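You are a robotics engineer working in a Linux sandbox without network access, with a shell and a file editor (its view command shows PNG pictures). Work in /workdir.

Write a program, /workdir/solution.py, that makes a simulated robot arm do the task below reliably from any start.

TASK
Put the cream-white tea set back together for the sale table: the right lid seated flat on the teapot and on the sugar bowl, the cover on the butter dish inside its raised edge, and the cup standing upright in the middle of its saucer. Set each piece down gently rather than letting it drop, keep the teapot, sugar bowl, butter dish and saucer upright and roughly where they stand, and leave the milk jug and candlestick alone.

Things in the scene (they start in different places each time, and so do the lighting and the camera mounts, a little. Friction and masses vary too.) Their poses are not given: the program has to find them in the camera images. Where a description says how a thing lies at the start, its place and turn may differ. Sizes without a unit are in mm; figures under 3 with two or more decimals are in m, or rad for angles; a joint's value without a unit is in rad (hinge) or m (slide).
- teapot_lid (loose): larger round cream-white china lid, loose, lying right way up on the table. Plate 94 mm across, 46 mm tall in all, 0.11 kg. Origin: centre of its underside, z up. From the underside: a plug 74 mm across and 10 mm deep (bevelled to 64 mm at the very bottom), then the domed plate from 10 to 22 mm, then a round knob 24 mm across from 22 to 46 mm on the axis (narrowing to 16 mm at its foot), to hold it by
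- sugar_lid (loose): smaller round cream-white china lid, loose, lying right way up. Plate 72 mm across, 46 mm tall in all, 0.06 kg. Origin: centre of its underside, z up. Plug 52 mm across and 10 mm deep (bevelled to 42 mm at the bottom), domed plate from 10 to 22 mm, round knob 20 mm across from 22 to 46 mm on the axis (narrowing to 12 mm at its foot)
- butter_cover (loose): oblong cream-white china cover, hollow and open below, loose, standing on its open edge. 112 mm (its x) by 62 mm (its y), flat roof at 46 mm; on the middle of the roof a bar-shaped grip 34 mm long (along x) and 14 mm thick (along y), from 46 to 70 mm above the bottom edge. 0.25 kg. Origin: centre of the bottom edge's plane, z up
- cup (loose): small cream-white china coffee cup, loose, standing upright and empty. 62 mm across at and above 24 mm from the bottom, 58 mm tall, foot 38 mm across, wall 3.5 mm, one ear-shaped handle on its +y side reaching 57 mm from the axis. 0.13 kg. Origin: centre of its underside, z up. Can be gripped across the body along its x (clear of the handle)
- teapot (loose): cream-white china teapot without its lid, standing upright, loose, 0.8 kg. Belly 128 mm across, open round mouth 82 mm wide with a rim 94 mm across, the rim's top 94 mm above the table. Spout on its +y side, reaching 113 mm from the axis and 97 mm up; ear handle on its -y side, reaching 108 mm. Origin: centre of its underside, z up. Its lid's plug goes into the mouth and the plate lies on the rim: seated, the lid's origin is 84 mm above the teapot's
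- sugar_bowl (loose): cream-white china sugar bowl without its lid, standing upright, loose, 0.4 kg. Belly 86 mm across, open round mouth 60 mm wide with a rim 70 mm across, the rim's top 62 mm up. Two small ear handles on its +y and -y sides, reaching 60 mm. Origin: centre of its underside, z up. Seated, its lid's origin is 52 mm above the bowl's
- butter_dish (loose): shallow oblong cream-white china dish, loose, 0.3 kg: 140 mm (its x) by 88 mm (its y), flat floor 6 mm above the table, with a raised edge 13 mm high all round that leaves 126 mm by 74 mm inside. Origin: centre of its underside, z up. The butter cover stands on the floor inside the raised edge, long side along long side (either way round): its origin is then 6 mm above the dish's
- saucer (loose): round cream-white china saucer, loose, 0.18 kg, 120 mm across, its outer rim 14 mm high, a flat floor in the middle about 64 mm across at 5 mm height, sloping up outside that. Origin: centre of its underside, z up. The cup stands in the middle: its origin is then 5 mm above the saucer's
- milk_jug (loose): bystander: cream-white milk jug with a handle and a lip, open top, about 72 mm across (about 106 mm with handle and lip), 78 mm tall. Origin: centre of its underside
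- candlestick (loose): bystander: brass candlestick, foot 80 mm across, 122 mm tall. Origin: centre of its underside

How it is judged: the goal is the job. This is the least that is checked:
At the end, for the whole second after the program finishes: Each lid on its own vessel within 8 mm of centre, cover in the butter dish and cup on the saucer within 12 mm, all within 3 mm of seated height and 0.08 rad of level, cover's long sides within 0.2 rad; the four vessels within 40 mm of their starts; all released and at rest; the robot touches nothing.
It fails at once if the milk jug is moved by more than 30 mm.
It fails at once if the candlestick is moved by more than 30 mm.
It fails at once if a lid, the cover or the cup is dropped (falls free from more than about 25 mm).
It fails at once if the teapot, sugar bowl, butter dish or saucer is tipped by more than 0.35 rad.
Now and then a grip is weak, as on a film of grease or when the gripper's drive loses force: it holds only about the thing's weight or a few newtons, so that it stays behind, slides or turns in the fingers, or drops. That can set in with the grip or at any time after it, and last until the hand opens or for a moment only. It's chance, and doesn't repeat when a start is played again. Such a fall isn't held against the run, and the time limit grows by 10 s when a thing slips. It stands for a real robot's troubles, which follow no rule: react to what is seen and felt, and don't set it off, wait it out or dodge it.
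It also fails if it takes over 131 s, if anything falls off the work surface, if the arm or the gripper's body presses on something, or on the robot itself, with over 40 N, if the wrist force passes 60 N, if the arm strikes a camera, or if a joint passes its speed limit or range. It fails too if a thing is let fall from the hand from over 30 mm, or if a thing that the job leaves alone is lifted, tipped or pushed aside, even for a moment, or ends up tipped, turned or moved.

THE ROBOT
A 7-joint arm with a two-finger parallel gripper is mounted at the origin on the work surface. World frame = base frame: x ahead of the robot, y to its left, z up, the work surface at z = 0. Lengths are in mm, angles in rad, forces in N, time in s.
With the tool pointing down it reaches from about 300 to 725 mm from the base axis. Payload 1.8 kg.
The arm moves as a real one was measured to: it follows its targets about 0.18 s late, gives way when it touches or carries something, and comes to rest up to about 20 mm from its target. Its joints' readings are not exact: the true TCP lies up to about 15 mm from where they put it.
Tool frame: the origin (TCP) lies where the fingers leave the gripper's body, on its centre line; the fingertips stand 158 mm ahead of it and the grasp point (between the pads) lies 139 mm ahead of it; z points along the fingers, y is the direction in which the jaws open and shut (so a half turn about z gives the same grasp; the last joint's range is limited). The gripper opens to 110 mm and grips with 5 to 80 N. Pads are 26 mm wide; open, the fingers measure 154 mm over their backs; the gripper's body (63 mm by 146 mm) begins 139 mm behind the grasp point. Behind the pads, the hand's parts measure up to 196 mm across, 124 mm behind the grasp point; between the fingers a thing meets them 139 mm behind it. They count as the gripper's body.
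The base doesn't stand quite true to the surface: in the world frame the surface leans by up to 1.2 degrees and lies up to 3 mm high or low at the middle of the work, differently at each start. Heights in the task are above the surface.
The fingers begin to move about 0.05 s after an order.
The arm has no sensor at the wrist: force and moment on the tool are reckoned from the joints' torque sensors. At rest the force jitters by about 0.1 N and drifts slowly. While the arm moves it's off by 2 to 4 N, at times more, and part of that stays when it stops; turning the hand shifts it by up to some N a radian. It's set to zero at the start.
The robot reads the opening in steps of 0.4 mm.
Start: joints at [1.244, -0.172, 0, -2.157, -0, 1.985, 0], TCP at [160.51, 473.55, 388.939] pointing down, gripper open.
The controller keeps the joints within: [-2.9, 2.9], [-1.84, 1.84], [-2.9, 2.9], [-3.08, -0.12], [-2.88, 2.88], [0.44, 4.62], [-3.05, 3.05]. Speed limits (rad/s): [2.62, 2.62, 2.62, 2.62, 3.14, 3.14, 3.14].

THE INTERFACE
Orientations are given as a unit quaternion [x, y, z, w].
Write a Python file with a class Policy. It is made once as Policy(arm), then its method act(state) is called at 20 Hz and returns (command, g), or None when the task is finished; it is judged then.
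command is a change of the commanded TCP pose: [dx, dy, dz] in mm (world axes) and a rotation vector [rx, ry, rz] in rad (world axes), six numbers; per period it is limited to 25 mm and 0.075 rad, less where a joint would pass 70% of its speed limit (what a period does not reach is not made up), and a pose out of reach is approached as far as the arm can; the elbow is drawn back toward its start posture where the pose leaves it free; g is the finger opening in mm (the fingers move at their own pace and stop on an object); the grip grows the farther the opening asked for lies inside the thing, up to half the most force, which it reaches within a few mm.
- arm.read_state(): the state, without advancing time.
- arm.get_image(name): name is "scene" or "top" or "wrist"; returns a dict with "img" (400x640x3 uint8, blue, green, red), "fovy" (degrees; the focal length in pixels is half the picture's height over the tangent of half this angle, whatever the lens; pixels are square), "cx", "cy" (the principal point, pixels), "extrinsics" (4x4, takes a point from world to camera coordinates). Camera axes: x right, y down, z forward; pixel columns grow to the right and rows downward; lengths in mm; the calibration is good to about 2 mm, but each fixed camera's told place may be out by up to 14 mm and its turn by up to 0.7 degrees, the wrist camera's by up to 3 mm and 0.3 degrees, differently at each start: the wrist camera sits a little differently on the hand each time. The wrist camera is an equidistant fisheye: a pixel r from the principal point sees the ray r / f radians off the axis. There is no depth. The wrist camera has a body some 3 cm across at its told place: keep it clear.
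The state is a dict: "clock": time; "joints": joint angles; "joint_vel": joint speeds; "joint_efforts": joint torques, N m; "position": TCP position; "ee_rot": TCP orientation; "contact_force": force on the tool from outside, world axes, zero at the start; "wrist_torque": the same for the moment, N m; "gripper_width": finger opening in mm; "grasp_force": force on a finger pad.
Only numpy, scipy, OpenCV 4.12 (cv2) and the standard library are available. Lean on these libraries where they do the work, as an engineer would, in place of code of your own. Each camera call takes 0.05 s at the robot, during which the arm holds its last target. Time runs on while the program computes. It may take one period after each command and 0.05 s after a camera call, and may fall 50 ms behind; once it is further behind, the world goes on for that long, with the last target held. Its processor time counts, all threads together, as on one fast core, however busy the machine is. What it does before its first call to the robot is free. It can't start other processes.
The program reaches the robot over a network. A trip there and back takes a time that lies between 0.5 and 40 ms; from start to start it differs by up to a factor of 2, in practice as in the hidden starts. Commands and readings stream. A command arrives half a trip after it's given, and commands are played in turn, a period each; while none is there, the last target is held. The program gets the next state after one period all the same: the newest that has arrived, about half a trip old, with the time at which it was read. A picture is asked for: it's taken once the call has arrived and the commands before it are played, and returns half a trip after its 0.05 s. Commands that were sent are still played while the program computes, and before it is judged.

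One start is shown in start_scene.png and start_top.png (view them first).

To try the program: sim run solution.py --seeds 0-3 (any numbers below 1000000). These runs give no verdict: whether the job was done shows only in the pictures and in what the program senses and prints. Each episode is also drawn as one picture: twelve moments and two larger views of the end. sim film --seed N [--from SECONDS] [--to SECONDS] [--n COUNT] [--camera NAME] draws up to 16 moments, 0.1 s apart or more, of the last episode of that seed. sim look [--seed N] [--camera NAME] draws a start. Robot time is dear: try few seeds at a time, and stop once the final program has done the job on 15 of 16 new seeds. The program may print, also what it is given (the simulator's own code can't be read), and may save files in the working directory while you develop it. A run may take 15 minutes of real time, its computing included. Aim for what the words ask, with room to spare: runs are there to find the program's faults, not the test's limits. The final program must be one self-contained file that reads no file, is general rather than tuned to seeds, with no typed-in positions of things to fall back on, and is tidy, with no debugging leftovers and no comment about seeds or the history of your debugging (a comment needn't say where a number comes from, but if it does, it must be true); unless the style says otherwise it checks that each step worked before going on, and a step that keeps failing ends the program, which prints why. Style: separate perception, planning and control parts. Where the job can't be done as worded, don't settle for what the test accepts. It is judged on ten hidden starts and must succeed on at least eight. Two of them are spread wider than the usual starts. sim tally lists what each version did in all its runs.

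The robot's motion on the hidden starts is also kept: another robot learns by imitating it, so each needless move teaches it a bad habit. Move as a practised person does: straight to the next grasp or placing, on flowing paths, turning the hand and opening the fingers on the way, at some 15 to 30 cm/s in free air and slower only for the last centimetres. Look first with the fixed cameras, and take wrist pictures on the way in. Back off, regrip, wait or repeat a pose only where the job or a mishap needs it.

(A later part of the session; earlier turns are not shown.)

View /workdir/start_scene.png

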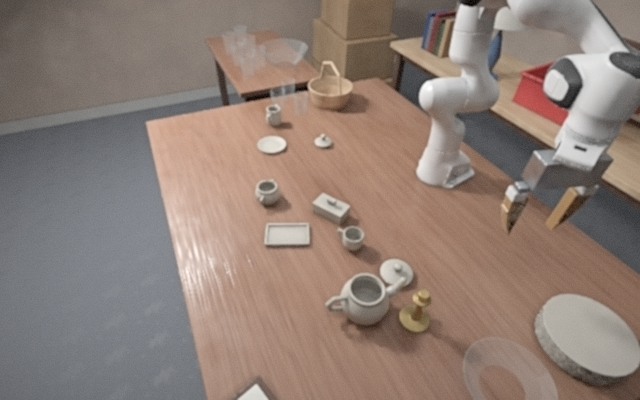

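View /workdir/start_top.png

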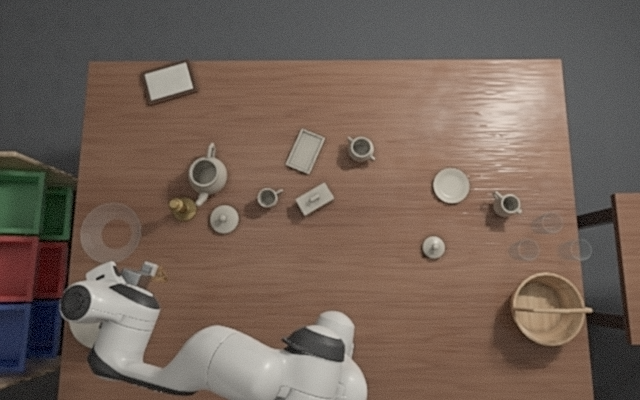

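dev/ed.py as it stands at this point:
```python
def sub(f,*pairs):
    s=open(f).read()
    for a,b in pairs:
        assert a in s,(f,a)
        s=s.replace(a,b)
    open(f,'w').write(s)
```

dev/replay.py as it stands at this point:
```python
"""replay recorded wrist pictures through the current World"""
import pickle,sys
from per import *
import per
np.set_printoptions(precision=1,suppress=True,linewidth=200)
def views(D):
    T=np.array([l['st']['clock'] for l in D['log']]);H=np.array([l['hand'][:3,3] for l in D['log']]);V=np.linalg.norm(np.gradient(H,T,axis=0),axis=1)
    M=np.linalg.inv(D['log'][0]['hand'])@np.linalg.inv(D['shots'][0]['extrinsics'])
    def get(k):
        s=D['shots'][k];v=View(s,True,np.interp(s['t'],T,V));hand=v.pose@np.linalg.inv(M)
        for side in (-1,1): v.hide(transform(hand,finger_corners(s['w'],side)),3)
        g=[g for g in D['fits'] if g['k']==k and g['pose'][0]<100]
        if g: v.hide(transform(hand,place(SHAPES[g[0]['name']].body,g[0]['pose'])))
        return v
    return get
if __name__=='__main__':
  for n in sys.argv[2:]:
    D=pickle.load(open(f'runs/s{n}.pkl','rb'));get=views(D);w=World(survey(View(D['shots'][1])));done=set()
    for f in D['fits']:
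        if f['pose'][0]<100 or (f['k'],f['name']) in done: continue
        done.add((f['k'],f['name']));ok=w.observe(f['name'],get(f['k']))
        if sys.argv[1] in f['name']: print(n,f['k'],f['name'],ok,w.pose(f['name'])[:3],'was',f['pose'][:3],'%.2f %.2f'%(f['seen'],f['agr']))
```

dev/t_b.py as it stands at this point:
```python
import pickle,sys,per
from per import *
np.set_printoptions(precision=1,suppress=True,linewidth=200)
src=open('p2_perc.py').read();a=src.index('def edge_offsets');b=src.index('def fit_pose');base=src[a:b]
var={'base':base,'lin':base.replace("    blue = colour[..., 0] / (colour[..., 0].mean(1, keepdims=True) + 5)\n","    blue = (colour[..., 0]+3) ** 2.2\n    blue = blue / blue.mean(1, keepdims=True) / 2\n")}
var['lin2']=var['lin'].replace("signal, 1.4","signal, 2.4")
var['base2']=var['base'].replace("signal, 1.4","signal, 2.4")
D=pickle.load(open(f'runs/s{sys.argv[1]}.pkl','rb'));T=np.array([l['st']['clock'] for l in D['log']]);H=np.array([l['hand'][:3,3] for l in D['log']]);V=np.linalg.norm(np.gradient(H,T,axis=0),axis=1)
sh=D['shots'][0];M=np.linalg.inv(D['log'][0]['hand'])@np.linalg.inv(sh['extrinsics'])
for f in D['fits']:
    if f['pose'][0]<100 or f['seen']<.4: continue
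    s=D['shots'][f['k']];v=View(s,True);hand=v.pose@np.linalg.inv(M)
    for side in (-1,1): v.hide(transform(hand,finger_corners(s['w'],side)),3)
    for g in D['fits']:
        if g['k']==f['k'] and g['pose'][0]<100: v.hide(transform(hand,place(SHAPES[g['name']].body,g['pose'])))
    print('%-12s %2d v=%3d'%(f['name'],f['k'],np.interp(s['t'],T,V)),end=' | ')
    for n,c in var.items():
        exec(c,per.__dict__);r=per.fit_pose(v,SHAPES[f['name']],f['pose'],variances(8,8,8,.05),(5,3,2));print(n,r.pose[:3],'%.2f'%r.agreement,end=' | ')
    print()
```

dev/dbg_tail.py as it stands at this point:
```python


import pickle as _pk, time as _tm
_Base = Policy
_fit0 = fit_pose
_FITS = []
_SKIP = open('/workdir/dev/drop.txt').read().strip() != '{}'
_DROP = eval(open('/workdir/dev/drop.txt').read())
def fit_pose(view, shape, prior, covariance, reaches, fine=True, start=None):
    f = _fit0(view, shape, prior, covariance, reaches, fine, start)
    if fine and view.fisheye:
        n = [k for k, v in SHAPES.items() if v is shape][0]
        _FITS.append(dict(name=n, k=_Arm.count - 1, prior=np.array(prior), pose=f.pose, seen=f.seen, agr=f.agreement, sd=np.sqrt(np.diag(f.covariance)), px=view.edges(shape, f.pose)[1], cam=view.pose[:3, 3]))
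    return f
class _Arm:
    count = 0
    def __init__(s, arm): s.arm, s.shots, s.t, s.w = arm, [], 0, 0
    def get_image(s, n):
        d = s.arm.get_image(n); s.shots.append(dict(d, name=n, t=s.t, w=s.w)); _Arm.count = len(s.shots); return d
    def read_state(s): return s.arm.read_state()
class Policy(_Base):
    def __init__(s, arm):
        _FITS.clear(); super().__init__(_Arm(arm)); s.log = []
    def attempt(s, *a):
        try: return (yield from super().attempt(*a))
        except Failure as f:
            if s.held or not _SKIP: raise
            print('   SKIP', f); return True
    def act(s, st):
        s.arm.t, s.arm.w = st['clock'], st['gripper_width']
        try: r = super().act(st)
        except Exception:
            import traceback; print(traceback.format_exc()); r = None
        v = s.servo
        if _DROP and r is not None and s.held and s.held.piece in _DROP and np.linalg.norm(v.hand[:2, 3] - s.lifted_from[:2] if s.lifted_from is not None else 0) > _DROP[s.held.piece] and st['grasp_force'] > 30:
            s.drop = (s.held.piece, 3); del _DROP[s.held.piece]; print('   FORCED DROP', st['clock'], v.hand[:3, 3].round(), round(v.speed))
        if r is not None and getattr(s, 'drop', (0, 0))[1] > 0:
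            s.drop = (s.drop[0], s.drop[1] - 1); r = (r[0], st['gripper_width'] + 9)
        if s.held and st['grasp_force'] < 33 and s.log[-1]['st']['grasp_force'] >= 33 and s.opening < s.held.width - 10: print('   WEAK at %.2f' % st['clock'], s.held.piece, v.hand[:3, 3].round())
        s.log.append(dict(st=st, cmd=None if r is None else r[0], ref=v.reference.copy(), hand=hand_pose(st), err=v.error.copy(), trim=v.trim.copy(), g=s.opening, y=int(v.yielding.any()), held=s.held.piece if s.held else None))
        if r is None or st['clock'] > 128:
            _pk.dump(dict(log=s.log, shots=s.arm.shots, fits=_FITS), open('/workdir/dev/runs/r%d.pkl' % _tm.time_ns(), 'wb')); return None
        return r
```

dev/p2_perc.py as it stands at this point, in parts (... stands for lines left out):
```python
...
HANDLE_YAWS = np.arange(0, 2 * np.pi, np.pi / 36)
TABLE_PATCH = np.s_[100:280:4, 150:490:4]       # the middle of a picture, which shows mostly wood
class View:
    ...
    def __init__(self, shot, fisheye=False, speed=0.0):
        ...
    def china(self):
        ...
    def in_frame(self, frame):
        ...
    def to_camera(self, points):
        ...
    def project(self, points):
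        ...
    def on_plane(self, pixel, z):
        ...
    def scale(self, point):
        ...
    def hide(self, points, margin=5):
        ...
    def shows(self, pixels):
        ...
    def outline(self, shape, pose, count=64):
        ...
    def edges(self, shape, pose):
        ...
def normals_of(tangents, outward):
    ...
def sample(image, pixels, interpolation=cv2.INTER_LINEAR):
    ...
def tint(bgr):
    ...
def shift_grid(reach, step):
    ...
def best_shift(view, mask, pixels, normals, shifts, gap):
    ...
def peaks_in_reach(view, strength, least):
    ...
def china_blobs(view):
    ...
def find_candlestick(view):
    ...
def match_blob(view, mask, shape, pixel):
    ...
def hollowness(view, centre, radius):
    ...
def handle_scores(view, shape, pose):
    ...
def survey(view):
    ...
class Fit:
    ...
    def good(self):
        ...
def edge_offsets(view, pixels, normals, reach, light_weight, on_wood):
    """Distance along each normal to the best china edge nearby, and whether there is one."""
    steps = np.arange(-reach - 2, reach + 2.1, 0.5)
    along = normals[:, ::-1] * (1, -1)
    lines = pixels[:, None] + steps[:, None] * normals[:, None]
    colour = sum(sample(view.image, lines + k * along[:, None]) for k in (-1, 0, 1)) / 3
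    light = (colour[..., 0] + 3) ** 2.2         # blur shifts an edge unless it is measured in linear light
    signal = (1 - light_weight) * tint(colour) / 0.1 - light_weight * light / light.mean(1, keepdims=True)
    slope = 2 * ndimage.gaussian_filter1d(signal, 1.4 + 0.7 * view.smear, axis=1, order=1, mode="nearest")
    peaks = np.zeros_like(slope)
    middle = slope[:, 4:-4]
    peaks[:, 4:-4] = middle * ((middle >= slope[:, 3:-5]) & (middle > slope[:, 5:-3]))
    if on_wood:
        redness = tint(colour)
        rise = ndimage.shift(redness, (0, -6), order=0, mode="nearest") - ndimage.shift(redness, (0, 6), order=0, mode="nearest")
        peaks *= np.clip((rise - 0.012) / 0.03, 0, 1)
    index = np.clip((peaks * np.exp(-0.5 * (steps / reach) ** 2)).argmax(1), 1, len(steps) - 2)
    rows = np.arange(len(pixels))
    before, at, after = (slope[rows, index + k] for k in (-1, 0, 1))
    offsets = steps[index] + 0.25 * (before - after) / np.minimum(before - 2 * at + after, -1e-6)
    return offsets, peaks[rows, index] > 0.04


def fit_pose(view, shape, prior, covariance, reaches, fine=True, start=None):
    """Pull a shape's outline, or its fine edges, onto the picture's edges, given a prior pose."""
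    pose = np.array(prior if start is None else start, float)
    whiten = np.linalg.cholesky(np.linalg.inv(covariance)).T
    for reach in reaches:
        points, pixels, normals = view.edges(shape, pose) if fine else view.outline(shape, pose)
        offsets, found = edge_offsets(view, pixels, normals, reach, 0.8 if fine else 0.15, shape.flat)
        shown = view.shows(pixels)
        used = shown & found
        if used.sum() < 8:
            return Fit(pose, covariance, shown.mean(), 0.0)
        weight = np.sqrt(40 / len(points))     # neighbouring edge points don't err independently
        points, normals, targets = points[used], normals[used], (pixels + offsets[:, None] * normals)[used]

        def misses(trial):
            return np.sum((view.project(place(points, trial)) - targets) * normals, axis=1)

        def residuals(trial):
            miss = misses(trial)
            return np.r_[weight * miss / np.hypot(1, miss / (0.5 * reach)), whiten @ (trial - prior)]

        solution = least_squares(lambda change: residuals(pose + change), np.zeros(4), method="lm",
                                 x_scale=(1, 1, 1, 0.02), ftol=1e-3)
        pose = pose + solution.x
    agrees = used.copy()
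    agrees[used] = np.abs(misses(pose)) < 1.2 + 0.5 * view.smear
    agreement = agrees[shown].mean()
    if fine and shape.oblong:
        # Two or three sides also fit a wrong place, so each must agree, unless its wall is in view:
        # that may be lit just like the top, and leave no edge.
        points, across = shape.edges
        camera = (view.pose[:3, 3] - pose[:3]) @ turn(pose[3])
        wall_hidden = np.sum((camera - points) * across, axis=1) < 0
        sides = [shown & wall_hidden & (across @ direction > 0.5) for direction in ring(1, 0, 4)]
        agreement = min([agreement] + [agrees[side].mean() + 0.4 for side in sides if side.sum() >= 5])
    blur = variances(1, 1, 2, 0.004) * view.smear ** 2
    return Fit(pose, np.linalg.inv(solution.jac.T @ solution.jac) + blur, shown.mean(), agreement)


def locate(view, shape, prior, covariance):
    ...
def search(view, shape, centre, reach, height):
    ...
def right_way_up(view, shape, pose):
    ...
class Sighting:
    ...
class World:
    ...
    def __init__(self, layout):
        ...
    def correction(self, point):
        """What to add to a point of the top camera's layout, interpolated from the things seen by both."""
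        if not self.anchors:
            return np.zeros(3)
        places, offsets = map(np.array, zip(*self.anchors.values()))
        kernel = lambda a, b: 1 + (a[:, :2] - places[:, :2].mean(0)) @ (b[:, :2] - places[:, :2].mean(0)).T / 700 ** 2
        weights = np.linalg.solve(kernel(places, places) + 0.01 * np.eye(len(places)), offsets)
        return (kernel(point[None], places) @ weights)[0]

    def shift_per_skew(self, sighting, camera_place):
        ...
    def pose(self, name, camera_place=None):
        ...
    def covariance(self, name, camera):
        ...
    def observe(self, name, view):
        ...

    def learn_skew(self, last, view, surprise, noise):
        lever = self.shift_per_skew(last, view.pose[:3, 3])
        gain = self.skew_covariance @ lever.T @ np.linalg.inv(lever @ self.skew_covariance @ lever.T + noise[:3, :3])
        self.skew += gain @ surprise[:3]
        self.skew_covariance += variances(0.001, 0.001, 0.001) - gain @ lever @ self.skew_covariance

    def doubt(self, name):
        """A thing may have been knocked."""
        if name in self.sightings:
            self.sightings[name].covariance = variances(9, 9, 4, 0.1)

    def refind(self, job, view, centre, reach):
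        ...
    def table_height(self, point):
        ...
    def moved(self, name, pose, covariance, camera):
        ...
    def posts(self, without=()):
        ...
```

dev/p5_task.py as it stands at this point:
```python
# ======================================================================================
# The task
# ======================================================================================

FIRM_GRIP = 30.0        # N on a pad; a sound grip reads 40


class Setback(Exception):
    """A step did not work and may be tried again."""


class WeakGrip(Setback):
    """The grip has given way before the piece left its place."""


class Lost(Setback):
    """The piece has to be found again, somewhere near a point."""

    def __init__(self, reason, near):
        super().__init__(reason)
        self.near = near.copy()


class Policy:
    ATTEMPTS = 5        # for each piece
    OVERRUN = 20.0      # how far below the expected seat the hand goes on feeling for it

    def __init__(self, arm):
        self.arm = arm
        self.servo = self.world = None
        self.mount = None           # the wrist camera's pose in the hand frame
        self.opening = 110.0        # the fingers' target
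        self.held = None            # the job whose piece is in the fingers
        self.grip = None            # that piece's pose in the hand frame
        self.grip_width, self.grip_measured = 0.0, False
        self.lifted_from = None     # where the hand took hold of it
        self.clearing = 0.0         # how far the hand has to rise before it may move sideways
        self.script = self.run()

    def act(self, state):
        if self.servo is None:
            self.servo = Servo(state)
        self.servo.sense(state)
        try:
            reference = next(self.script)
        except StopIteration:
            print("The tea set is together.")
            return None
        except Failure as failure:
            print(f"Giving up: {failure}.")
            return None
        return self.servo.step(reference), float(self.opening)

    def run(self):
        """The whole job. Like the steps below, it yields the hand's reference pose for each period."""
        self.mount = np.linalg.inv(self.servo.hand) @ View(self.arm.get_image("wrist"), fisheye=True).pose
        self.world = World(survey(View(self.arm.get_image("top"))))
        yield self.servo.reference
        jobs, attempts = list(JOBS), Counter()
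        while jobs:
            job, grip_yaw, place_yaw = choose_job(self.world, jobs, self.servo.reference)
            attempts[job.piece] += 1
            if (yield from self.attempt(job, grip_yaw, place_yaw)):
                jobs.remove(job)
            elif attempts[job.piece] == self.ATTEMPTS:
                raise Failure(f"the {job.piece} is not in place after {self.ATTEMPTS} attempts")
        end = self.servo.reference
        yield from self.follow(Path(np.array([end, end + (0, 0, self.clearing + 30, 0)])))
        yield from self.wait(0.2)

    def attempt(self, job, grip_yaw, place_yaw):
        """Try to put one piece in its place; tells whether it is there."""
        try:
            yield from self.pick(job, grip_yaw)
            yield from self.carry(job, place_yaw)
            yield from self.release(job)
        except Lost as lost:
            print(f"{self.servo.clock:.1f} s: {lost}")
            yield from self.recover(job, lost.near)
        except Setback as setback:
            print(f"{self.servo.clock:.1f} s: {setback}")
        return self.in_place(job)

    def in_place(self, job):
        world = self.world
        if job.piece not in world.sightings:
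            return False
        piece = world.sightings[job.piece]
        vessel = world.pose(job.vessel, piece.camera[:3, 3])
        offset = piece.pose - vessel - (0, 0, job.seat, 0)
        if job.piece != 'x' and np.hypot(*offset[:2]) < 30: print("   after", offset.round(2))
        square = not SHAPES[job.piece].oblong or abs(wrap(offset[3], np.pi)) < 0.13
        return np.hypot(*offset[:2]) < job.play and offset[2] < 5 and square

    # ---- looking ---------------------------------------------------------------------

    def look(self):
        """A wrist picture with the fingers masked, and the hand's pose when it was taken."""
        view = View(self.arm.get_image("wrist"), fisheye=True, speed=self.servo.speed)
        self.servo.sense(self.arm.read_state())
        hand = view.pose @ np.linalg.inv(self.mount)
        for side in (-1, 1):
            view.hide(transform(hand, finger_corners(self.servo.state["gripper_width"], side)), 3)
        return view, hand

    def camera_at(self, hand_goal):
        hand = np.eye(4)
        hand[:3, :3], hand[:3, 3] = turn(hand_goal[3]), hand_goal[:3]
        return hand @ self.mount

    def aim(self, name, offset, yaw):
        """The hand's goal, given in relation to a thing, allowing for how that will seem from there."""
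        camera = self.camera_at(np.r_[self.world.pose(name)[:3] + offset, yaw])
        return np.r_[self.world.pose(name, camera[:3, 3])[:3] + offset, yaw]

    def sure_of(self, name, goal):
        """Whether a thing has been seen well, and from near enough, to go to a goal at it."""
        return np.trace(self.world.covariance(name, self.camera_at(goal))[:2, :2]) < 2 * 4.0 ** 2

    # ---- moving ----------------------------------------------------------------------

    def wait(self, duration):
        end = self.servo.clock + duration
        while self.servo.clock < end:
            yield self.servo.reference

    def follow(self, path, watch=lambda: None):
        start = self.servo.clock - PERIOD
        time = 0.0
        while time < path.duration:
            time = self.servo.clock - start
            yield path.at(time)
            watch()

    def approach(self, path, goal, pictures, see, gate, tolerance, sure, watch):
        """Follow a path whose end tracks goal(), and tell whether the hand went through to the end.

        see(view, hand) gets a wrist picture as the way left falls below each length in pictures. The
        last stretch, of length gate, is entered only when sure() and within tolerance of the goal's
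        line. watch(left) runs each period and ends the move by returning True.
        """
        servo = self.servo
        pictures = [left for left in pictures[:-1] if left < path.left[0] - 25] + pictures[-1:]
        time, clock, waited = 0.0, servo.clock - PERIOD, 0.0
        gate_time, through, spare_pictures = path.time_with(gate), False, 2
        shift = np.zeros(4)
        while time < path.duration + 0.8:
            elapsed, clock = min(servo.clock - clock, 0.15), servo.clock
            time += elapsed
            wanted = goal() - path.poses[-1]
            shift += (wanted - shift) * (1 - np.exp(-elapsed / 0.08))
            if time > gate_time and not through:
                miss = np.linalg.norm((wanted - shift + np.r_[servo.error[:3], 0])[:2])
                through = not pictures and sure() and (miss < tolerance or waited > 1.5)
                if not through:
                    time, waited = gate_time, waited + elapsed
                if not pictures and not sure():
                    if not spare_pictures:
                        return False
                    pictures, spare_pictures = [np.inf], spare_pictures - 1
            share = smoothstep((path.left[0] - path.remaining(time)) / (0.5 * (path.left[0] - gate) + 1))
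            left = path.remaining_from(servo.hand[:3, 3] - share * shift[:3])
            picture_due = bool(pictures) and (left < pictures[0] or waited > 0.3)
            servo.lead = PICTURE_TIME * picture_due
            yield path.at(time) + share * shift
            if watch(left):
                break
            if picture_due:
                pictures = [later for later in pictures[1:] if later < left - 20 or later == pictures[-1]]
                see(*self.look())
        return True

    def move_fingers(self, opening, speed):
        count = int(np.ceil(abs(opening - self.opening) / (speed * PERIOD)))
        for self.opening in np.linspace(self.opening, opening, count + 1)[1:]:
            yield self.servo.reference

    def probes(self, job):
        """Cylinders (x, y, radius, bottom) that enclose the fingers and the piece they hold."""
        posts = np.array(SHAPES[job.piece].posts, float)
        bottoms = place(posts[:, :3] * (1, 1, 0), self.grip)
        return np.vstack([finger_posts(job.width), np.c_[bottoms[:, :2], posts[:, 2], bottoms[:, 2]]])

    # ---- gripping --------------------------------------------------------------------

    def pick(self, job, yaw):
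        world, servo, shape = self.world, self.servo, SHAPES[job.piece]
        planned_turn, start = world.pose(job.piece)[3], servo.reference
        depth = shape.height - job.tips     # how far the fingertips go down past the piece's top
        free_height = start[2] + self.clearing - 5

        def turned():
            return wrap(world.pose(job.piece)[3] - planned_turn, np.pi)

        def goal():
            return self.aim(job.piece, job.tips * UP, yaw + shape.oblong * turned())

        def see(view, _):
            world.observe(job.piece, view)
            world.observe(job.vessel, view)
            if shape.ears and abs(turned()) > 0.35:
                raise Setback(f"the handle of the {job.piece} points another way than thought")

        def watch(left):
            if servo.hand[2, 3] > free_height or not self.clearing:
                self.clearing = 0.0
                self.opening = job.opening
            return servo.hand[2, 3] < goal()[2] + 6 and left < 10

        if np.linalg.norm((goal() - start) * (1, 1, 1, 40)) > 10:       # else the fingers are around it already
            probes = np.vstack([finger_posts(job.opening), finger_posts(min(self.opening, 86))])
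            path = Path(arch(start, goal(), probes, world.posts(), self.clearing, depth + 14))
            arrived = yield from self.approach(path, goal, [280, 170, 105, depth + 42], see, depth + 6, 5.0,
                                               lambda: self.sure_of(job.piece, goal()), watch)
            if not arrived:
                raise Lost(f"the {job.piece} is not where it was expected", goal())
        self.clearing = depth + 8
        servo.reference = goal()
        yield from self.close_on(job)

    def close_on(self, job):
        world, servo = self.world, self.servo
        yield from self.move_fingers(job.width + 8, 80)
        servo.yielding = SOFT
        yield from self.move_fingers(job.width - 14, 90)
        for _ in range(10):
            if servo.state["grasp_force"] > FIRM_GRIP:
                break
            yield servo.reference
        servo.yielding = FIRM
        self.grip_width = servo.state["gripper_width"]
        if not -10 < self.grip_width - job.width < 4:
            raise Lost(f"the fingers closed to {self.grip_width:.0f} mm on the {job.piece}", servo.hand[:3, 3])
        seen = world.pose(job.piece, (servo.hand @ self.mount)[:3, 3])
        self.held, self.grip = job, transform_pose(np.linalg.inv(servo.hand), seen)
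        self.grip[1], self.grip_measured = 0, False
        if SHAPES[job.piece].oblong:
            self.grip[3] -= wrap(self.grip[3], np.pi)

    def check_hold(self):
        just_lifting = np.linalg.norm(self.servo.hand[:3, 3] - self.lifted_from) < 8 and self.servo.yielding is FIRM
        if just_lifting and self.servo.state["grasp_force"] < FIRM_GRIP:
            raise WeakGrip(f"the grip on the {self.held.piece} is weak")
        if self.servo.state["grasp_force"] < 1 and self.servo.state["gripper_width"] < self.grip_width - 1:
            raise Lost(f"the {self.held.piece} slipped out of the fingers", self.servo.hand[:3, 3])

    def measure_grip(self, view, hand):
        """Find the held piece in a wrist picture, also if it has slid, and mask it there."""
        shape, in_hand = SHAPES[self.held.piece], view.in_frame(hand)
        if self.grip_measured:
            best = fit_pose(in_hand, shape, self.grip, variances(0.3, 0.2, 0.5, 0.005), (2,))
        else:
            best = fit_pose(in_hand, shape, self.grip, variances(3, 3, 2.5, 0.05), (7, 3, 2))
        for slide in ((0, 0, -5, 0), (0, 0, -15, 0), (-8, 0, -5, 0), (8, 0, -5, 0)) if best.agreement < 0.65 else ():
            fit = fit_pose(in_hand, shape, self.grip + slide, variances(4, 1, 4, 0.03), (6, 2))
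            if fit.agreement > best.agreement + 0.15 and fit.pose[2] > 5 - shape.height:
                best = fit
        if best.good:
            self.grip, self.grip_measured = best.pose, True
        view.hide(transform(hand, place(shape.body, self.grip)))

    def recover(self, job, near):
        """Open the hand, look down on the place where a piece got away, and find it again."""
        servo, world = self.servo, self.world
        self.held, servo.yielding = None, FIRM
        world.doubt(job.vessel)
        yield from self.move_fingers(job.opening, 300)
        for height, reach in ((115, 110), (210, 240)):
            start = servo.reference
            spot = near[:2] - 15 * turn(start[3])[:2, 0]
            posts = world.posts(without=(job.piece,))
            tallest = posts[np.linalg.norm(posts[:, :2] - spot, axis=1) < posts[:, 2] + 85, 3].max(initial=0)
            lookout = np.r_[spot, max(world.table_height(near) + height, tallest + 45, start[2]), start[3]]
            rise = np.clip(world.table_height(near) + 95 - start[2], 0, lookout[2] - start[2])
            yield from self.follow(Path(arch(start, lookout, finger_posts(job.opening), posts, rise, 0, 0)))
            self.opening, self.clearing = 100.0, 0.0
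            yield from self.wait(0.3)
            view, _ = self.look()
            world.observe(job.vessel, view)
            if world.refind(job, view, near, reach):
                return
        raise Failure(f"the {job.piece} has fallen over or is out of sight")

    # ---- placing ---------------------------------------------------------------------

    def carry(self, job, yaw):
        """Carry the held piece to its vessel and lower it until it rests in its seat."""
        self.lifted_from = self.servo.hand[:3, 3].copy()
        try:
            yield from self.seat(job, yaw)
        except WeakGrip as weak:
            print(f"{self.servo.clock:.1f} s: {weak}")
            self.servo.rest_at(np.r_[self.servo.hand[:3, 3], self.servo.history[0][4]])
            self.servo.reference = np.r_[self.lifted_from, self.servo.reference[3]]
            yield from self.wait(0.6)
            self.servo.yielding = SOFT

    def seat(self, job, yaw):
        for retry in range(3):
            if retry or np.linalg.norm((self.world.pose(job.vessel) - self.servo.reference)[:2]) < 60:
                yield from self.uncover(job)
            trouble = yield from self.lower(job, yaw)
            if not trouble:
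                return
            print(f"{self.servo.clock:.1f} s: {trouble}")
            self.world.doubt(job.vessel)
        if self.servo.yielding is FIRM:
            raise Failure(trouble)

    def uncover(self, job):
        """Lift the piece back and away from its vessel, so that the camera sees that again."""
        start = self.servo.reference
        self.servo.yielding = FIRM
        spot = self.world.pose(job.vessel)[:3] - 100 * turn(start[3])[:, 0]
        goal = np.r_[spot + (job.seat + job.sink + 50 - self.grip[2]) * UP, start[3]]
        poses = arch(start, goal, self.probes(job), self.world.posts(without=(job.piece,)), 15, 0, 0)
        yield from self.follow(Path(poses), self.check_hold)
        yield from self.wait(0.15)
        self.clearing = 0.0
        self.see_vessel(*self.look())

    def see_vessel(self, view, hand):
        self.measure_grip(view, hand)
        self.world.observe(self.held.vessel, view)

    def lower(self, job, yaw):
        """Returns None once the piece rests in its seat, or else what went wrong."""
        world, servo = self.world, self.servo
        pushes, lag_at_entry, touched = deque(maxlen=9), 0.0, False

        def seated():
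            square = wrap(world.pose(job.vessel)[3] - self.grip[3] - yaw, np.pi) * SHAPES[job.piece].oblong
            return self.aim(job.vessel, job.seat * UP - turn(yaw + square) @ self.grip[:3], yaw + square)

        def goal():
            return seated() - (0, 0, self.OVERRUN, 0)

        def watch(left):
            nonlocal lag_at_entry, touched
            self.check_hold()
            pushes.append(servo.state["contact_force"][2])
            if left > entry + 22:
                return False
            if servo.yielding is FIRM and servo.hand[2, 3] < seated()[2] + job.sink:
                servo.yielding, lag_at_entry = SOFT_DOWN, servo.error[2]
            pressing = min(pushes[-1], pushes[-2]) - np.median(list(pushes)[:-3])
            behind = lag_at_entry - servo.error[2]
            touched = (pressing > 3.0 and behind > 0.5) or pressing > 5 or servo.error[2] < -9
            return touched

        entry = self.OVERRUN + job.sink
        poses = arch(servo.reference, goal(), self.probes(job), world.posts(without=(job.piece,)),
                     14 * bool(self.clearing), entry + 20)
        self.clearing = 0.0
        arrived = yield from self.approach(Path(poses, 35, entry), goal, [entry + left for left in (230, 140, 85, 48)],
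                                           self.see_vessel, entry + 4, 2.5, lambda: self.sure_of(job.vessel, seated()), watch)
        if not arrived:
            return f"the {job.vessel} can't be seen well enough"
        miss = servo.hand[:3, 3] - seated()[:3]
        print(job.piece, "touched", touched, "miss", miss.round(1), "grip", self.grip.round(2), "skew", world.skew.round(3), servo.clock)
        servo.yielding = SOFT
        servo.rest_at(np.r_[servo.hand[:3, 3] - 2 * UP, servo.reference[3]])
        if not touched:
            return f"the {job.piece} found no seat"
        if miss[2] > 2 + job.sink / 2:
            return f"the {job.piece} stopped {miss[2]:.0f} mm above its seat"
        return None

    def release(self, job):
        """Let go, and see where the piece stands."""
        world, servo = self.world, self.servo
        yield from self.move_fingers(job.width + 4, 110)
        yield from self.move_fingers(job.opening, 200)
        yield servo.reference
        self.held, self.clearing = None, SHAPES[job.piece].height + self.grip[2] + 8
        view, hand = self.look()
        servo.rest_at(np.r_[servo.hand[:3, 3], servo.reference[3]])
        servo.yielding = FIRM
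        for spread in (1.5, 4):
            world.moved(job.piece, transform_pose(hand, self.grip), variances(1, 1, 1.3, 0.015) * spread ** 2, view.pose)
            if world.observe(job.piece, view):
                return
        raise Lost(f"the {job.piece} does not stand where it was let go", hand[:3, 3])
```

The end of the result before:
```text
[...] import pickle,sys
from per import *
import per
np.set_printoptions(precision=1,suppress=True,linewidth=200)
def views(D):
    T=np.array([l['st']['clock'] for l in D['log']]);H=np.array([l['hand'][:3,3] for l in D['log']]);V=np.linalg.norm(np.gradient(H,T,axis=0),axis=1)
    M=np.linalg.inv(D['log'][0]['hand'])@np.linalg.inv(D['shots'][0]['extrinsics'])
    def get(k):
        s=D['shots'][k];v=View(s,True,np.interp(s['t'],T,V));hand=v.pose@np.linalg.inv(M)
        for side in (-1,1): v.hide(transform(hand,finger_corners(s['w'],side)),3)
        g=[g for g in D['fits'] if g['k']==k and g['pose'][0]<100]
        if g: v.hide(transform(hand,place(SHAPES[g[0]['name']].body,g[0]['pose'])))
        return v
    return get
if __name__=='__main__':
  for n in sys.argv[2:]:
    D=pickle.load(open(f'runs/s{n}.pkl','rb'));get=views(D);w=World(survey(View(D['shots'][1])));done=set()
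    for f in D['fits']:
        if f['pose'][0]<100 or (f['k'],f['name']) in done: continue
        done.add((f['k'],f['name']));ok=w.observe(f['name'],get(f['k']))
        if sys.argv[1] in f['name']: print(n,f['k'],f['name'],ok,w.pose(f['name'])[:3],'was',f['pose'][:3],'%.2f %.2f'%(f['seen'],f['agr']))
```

```bash
cd /workdir/dev && python3 - <<'E'
import pickle,cv2,numpy as np
o=[]
for n,k in ((33,17),(33,18),(35,26),(35,27),(37,36),(37,37)):
    D=pickle.load(open(f'runs/s{n}.pkl','rb'));im=cv2.resize(D['shots'][k]['img'],None,fx=3,fy=3,interpolation=cv2.INTER_CUBIC)
    f=[f for f in D['fits'] if f['k']==k and 'cover' in f['name']][0]
    for p in f['px']: cv2.circle(im,tuple((p*3+1).round().astype(int).tolist()),1,(0,0,255),-1)
    o.append(im[480:950,650:1400])
cv2.imwrite('a.png',np.vstack([np.hstack(o[i:i+2]) for i in (0,2,4)]))
E
```

View /workdir/dev/a.png

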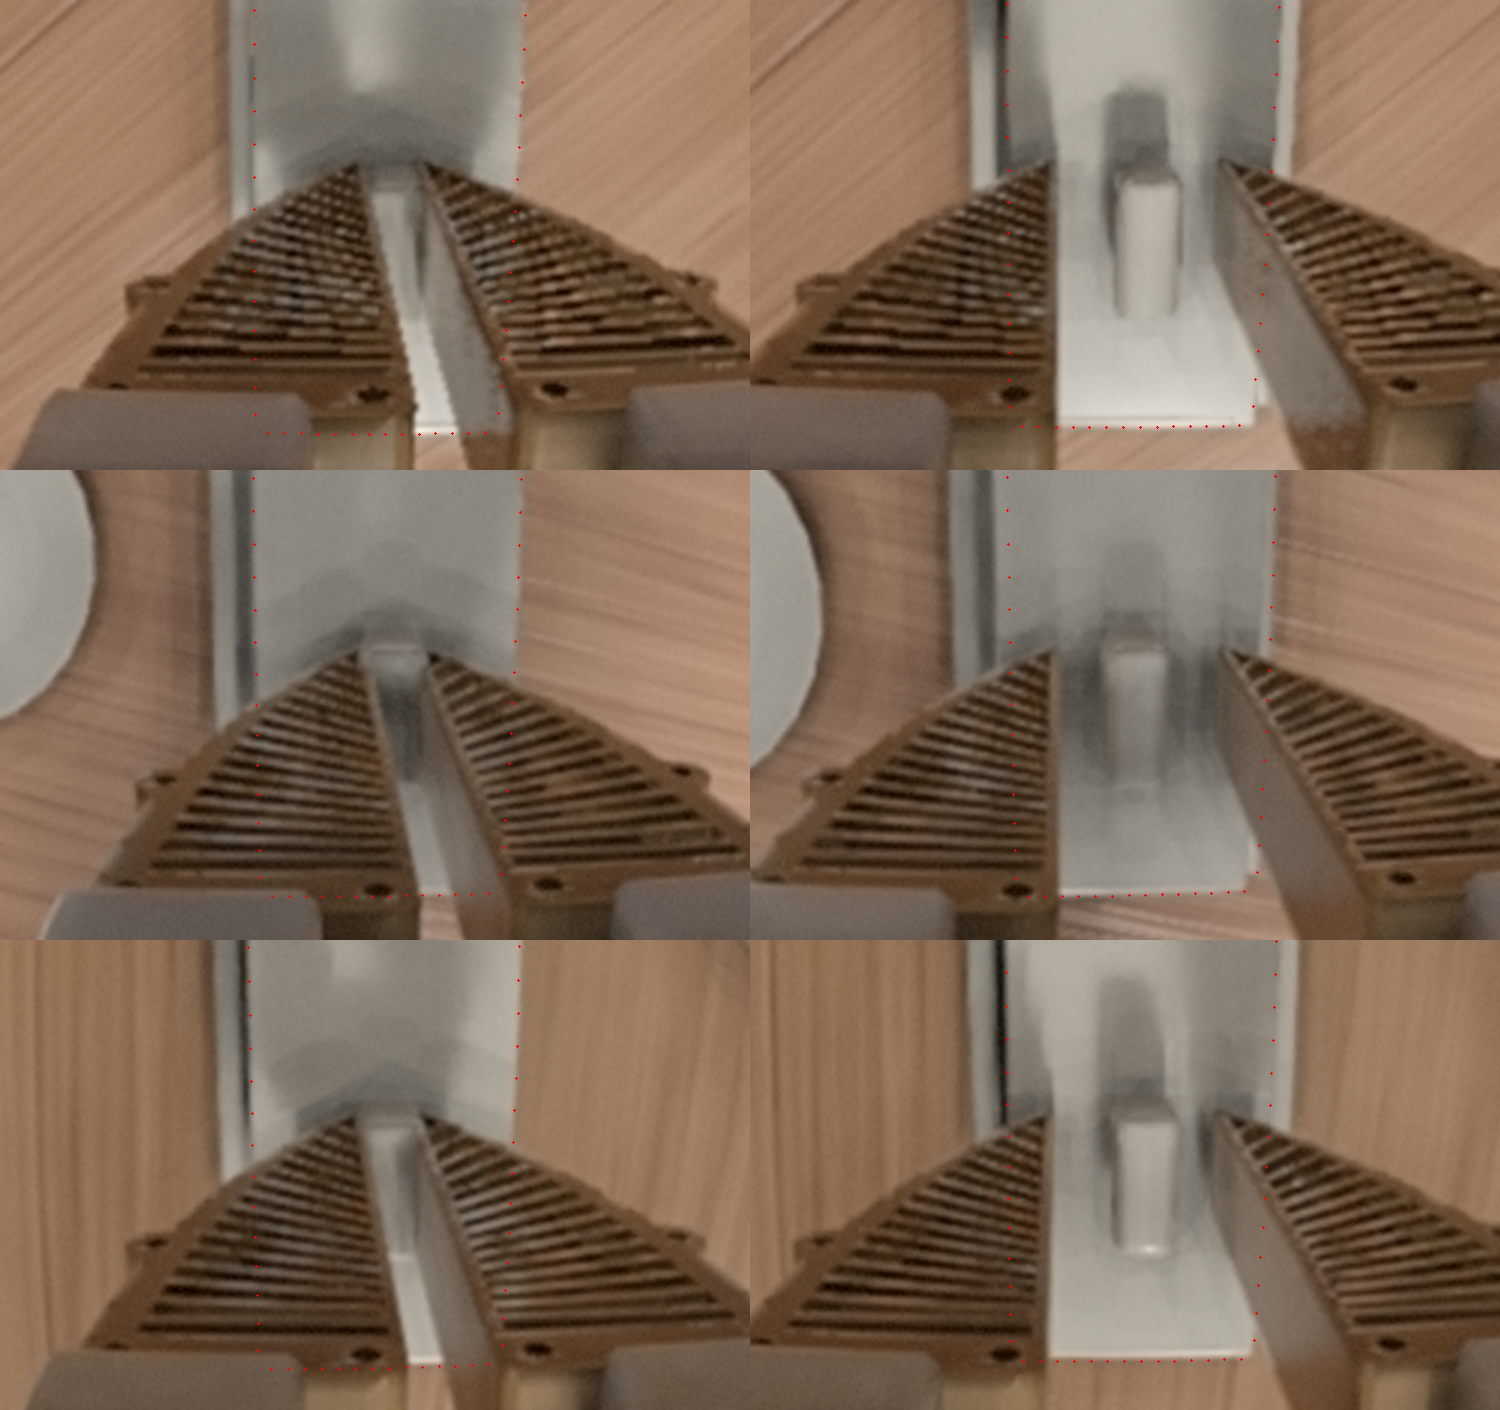

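```bash
cd /workdir/dev && python3 - <<'E'
from ed import sub
sub('p2_perc.py',
('def fit_pose(view, shape, prior, covariance, reaches, fine=True, start=None):','def fit_pose(view, shape, prior, covariance, reaches, fine=True, start=None, every_side=True):'),
('    if fine and shape.oblong:\n','    if fine and shape.oblong and every_side:\n'),
('''        rise = ndimage.shift(redness, (0, -6), order=0, mode="nearest") - ndimage.shift(redness, (0, 6), order=0, mode="nearest")
        peaks *= np.clip((rise - 0.012) / 0.03, 0, 1)''','''        outside, inside = (ndimage.shift(redness, (0, by), order=0, mode="nearest") for by in (-6, 6))
        peaks *= np.clip((outside - inside - 0.012) / 0.03, 0, 1)'''),
('''        kernel = lambda a, b: 1 + (a[:, :2] - places[:, :2].mean(0)) @ (b[:, :2] - places[:, :2].mean(0)).T / 700 ** 2
        weights = np.linalg.solve(kernel(places, places) + 0.01 * np.eye(len(places)), offsets)
        return (kernel(point[None], places) @ weights)[0]''','''        middle = places[:, :2].mean(0)
        spots, spot = (places[:, :2] - middle) / 700, (point[:2] - middle) / 700
        weights = np.linalg.solve(1 + spots @ spots.T + 0.01 * np.eye(len(spots)), offsets)
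        return (1 + spots @ spot) @ weights'''),
('''    def doubt(self, name):''','''    def confirm(self, name, pose, view):
        """Whether a piece stands about where it was let go. Against its vessel, one side may show no edge."""
        self.moved(name, pose, variances(4, 4, 4, 0.06), view.pose)
        for spread, reaches in ((1.5, (3, 2)), (4, (6, 3, 2))):
            covariance = variances(spread, spread, 1.2, 0.015 * spread)
            fit = fit_pose(view, SHAPES[name], pose, covariance, reaches, every_side=False)
            if fit.good:
                self.moved(name, fit.pose, fit.covariance, view.pose)
                return True
        return False

    def doubt(self, name):'''))
sub('p5_task.py',
('''        for spread in (1.5, 4):
            world.moved(job.piece, transform_pose(hand, self.grip), variances(1, 1, 1.3, 0.015) * spread ** 2, view.pose)
            if world.observe(job.piece, view):
                return
        raise Lost(f"the {job.piece} does not stand where it was let go", hand[:3, 3])''',
'''        if not world.confirm(job.piece, transform_pose(hand, self.grip), view):
            raise Lost(f"the {job.piece} does not stand where it was let go", hand[:3, 3])'''),
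('''        if job.piece != 'x' and np.hypot(*offset[:2]) < 30: print("   after", offset.round(2))\n''',''),
('''        print(job.piece, "touched", touched, "miss", miss.round(1), "grip", self.grip.round(2), "skew", world.skew.round(3), servo.clock)\n''',''),
('''        miss = servo.hand[:3, 3] - seated()[:3]\n''','''        short = servo.hand[2, 3] - seated()[2]\n'''),
('''        if miss[2] > 2 + job.sink / 2:
            return f"the {job.piece} stopped {miss[2]:.0f} mm above its seat"''','''        if short > 2 + job.sink / 2:
            return f"the {job.piece} stopped {short:.0f} mm above its seat"'''),
('''        arrived = yield from self.approach(Path(poses, 35, entry), goal, [entry + left for left in (230, 140, 85, 48)],
                                           self.see_vessel, entry + 4, 2.5, lambda: self.sure_of(job.vessel, seated()), watch)''',
'''        pictures = [entry + left for left in (230, 140, 85, 48)]
        arrived = yield from self.approach(Path(poses, 35, entry), goal, pictures, self.see_vessel, entry + 4, 2.5,
                                           lambda: self.sure_of(job.vessel, seated()), watch)'''))
sub('dbg_tail.py',
('fine=True, start=None):\n    f = _fit0(view, shape, prior, covariance, reaches, fine, start)','fine=True, start=None, every_side=True):\n    f = _fit0(view, shape, prior, covariance, reaches, fine, start, every_side)'),
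('''    def act(s, st):''','''    def lower(s, job, yaw):
        r = yield from super().lower(job, yaw)
        w = s.world; p = transform_pose(s.servo.hand, s.grip) - w.pose(job.vessel, (s.servo.hand @ s.mount)[:3, 3]) - (0, 0, job.seat, 0)
        print('  ', job.piece, 'miss', p[:3].round(1), 'grip', s.grip.round(1), round(s.servo.clock, 1))
        return r
    def in_place(s, job):
        w = s.world
        if job.piece in w.sightings:
            p = w.sightings[job.piece]; o = p.pose - w.pose(job.vessel, p.camera[:3, 3]) - (0, 0, job.seat, 0)
            if np.hypot(*o[:2]) < 30: print('       after', o.round(2))
        return super().in_place(job)
    def act(s, st):'''))
E
cat p1_head.py p2_perc.py > per.py
cat > t_conf.py <<'E'
import pickle,glob
from replay import *
for n in range(30,40):
    D=pickle.load(open(f'runs/s{n}.pkl','rb'))
    if len(D['shots'])<5: continue
    get=views(D);w=World(survey(View(D['shots'][1])))
    L=D['log'];rel=[(b['st']['clock'],a['held']) for a,b in zip(L,L[1:]) if a['held'] and not b['held']]
    for t,name in rel:
        k=min(range(len(D['shots'])),key=lambda k:abs(D['shots'][k]['t']-t))
        f=[f for f in D['fits'] if f['k']==k][0];v=get(k)
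        ok=w.confirm(name,f['prior'],v);p=w.pose(name)
        out=[]
        for sh in ((12,0,0,0),(0,12,0,0),(-12,0,0,0),(0,-12,0,0),(25,25,0,0)):
            o=w.confirm(name,f['prior']+sh,v);out.append(float(np.linalg.norm((w.pose(name)-p)[:2]).round()) if o else None)
        print(n,name,ok,(p-f['prior'])[:3],'%.2f'%fit_pose(v,SHAPES[name],p,variances(1,1,1,.02),(2,),every_side=False).agreement,out)
E
python3 t_conf.py; awk 'length>120{print FILENAME": "FNR": "length}' p?_*.py
```

```text
30 sugar_lid True [ 0.5 -1.8  0.1] 1.00 [None, 10.0, None, 0.0, None]
30 butter_cover True [-0.1 -1.5  0.4] 0.92 [11.0, 11.0, None, None, None]
30 teapot_lid True [-2.4 -1.6 -0. ] 0.66 [None, None, None, None, None]
30 cup True [0.1 1.1 0.4] 0.76 [None, None, None, None, None]
31 butter_cover True [ 0.1 -0.7  0.1] 0.85 [14.0, 9.0, None, 9.0, None]
31 teapot_lid True [-1.3  1.1 -1. ] 0.97 [None, None, None, None, None]
31 sugar_lid True [ 0.5 -0.2 -0. ] 0.87 [None, None, None, None, None]
31 cup True [ 0.4 -0.2  0.2] 0.71 [None, None, None, None, None]
32 cup True [ 0.2 -1.2  0.6] 0.70 [None, None, None, None, None]
32 sugar_lid True [-0.8 -1.3  0.1] 0.87 [None, None, None, 3.0, None]
32 butter_cover True [-0.8 -0.6 -0.2] 0.88 [None, None, None, 10.0, None]
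32 teapot_lid True [-0.2 -0.4 -0.6] 0.94 [None, None, None, None, None]
33 teapot_lid True [ 0.6 -1.1 -0.5] 0.91 [None, None, None, None, None]
33 butter_cover True [ 0.9 -2.1 -0.1] 0.69 [9.0, None, None, 9.0, None]
33 cup True [ 0.5 -0.   0.6] 0.68 [None, None, None, None, None]
33 sugar_lid True [-0.5 -0.4 -0.7] 0.90 [None, None, None, None, None]
35 sugar_lid True [-0.3 -6.2  0.4] 0.94 [None, None, None, 0.0, None]
35 teapot_lid True [-6.9 -6.3  0.1] 1.00 [None, None, None, None, None]
35 butter_cover True [-0.5  0.5  0. ] 1.00 [None, None, None, None, None]
35 butter_cover True [ 0.5 -0.8  0.1] 0.73 [12.0, 13.0, None, None, None]
35 butter_cover True [ 0.4 -0.1 -0. ] 0.77 [13.0, 11.0, None, 12.0, None]
35 cup True [-0.1  0.3  0.1] 0.77 [None, None, None, None, None]
36 cup True [0.5 0.4 0.2] 0.94 [None, None, None, None, None]
36 teapot_lid True [-0.5  0.3 -1.1] 0.81 [None, None, 0.0, None, None]
36 sugar_lid True [ 0.4 -2.4  0.4] 1.00 [None, None, None, 0.0, None]
36 sugar_lid True [-1.1 -0.2 -0.5] 0.75 [None, None, None, None, None]
36 butter_cover True [1.3 0.1 0.1] 0.89 [10.0, 10.0, None, 12.0, None]
37 sugar_lid True [ 0.1 -2.5 -0.1] 0.87 [None, 9.0, None, None, None]
37 cup True [ 2.5  2.1 -0.4] 0.98 [None, None, None, None, None]
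37 cup True [-1.5  0.7 -0.4] 0.66 [None, None, None, None, None]
37 teapot_lid True [1.2 0.1 0. ] 1.00 [None, 0.0, None, 0.0, None]
37 teapot_lid True [ 0.1 -1.  -1. ] 0.97 [None, None, None, None, None]
37 butter_cover True [-1.4 -2.  -0.1] 0.77 [None, None, 8.0, None, None]
38 cup True [-0.7 -0.3 -0.5] 0.78 [None, None, None, None, None]
38 teapot_lid True [-0.8  1.6 -0.4] 0.91 [None, None, None, None, None]
38 sugar_lid True [-1.2  1.2 -0.1] 0.77 [None, None, None, None, None]
38 butter_cover True [-1.2 -1.5 -0.4] 0.92 [9.0, None, None, 10.0, None]
39 sugar_lid True [-0.3 -1.3 -1.2] 0.93 [None, None, None, None, None]
39 butter_cover True [-0.2 -1.  -0.5] 0.96 [9.0, None, None, 8.0, None]
39 cup True [-0.9  1.9 -0.2] 0.87 [None, None, None, None, None]
39 teapot_lid True [-1.1 -1.  -0.2] 0.88 [None, None, 0.0, None, None]
p3_plan.py: 14: 121
```

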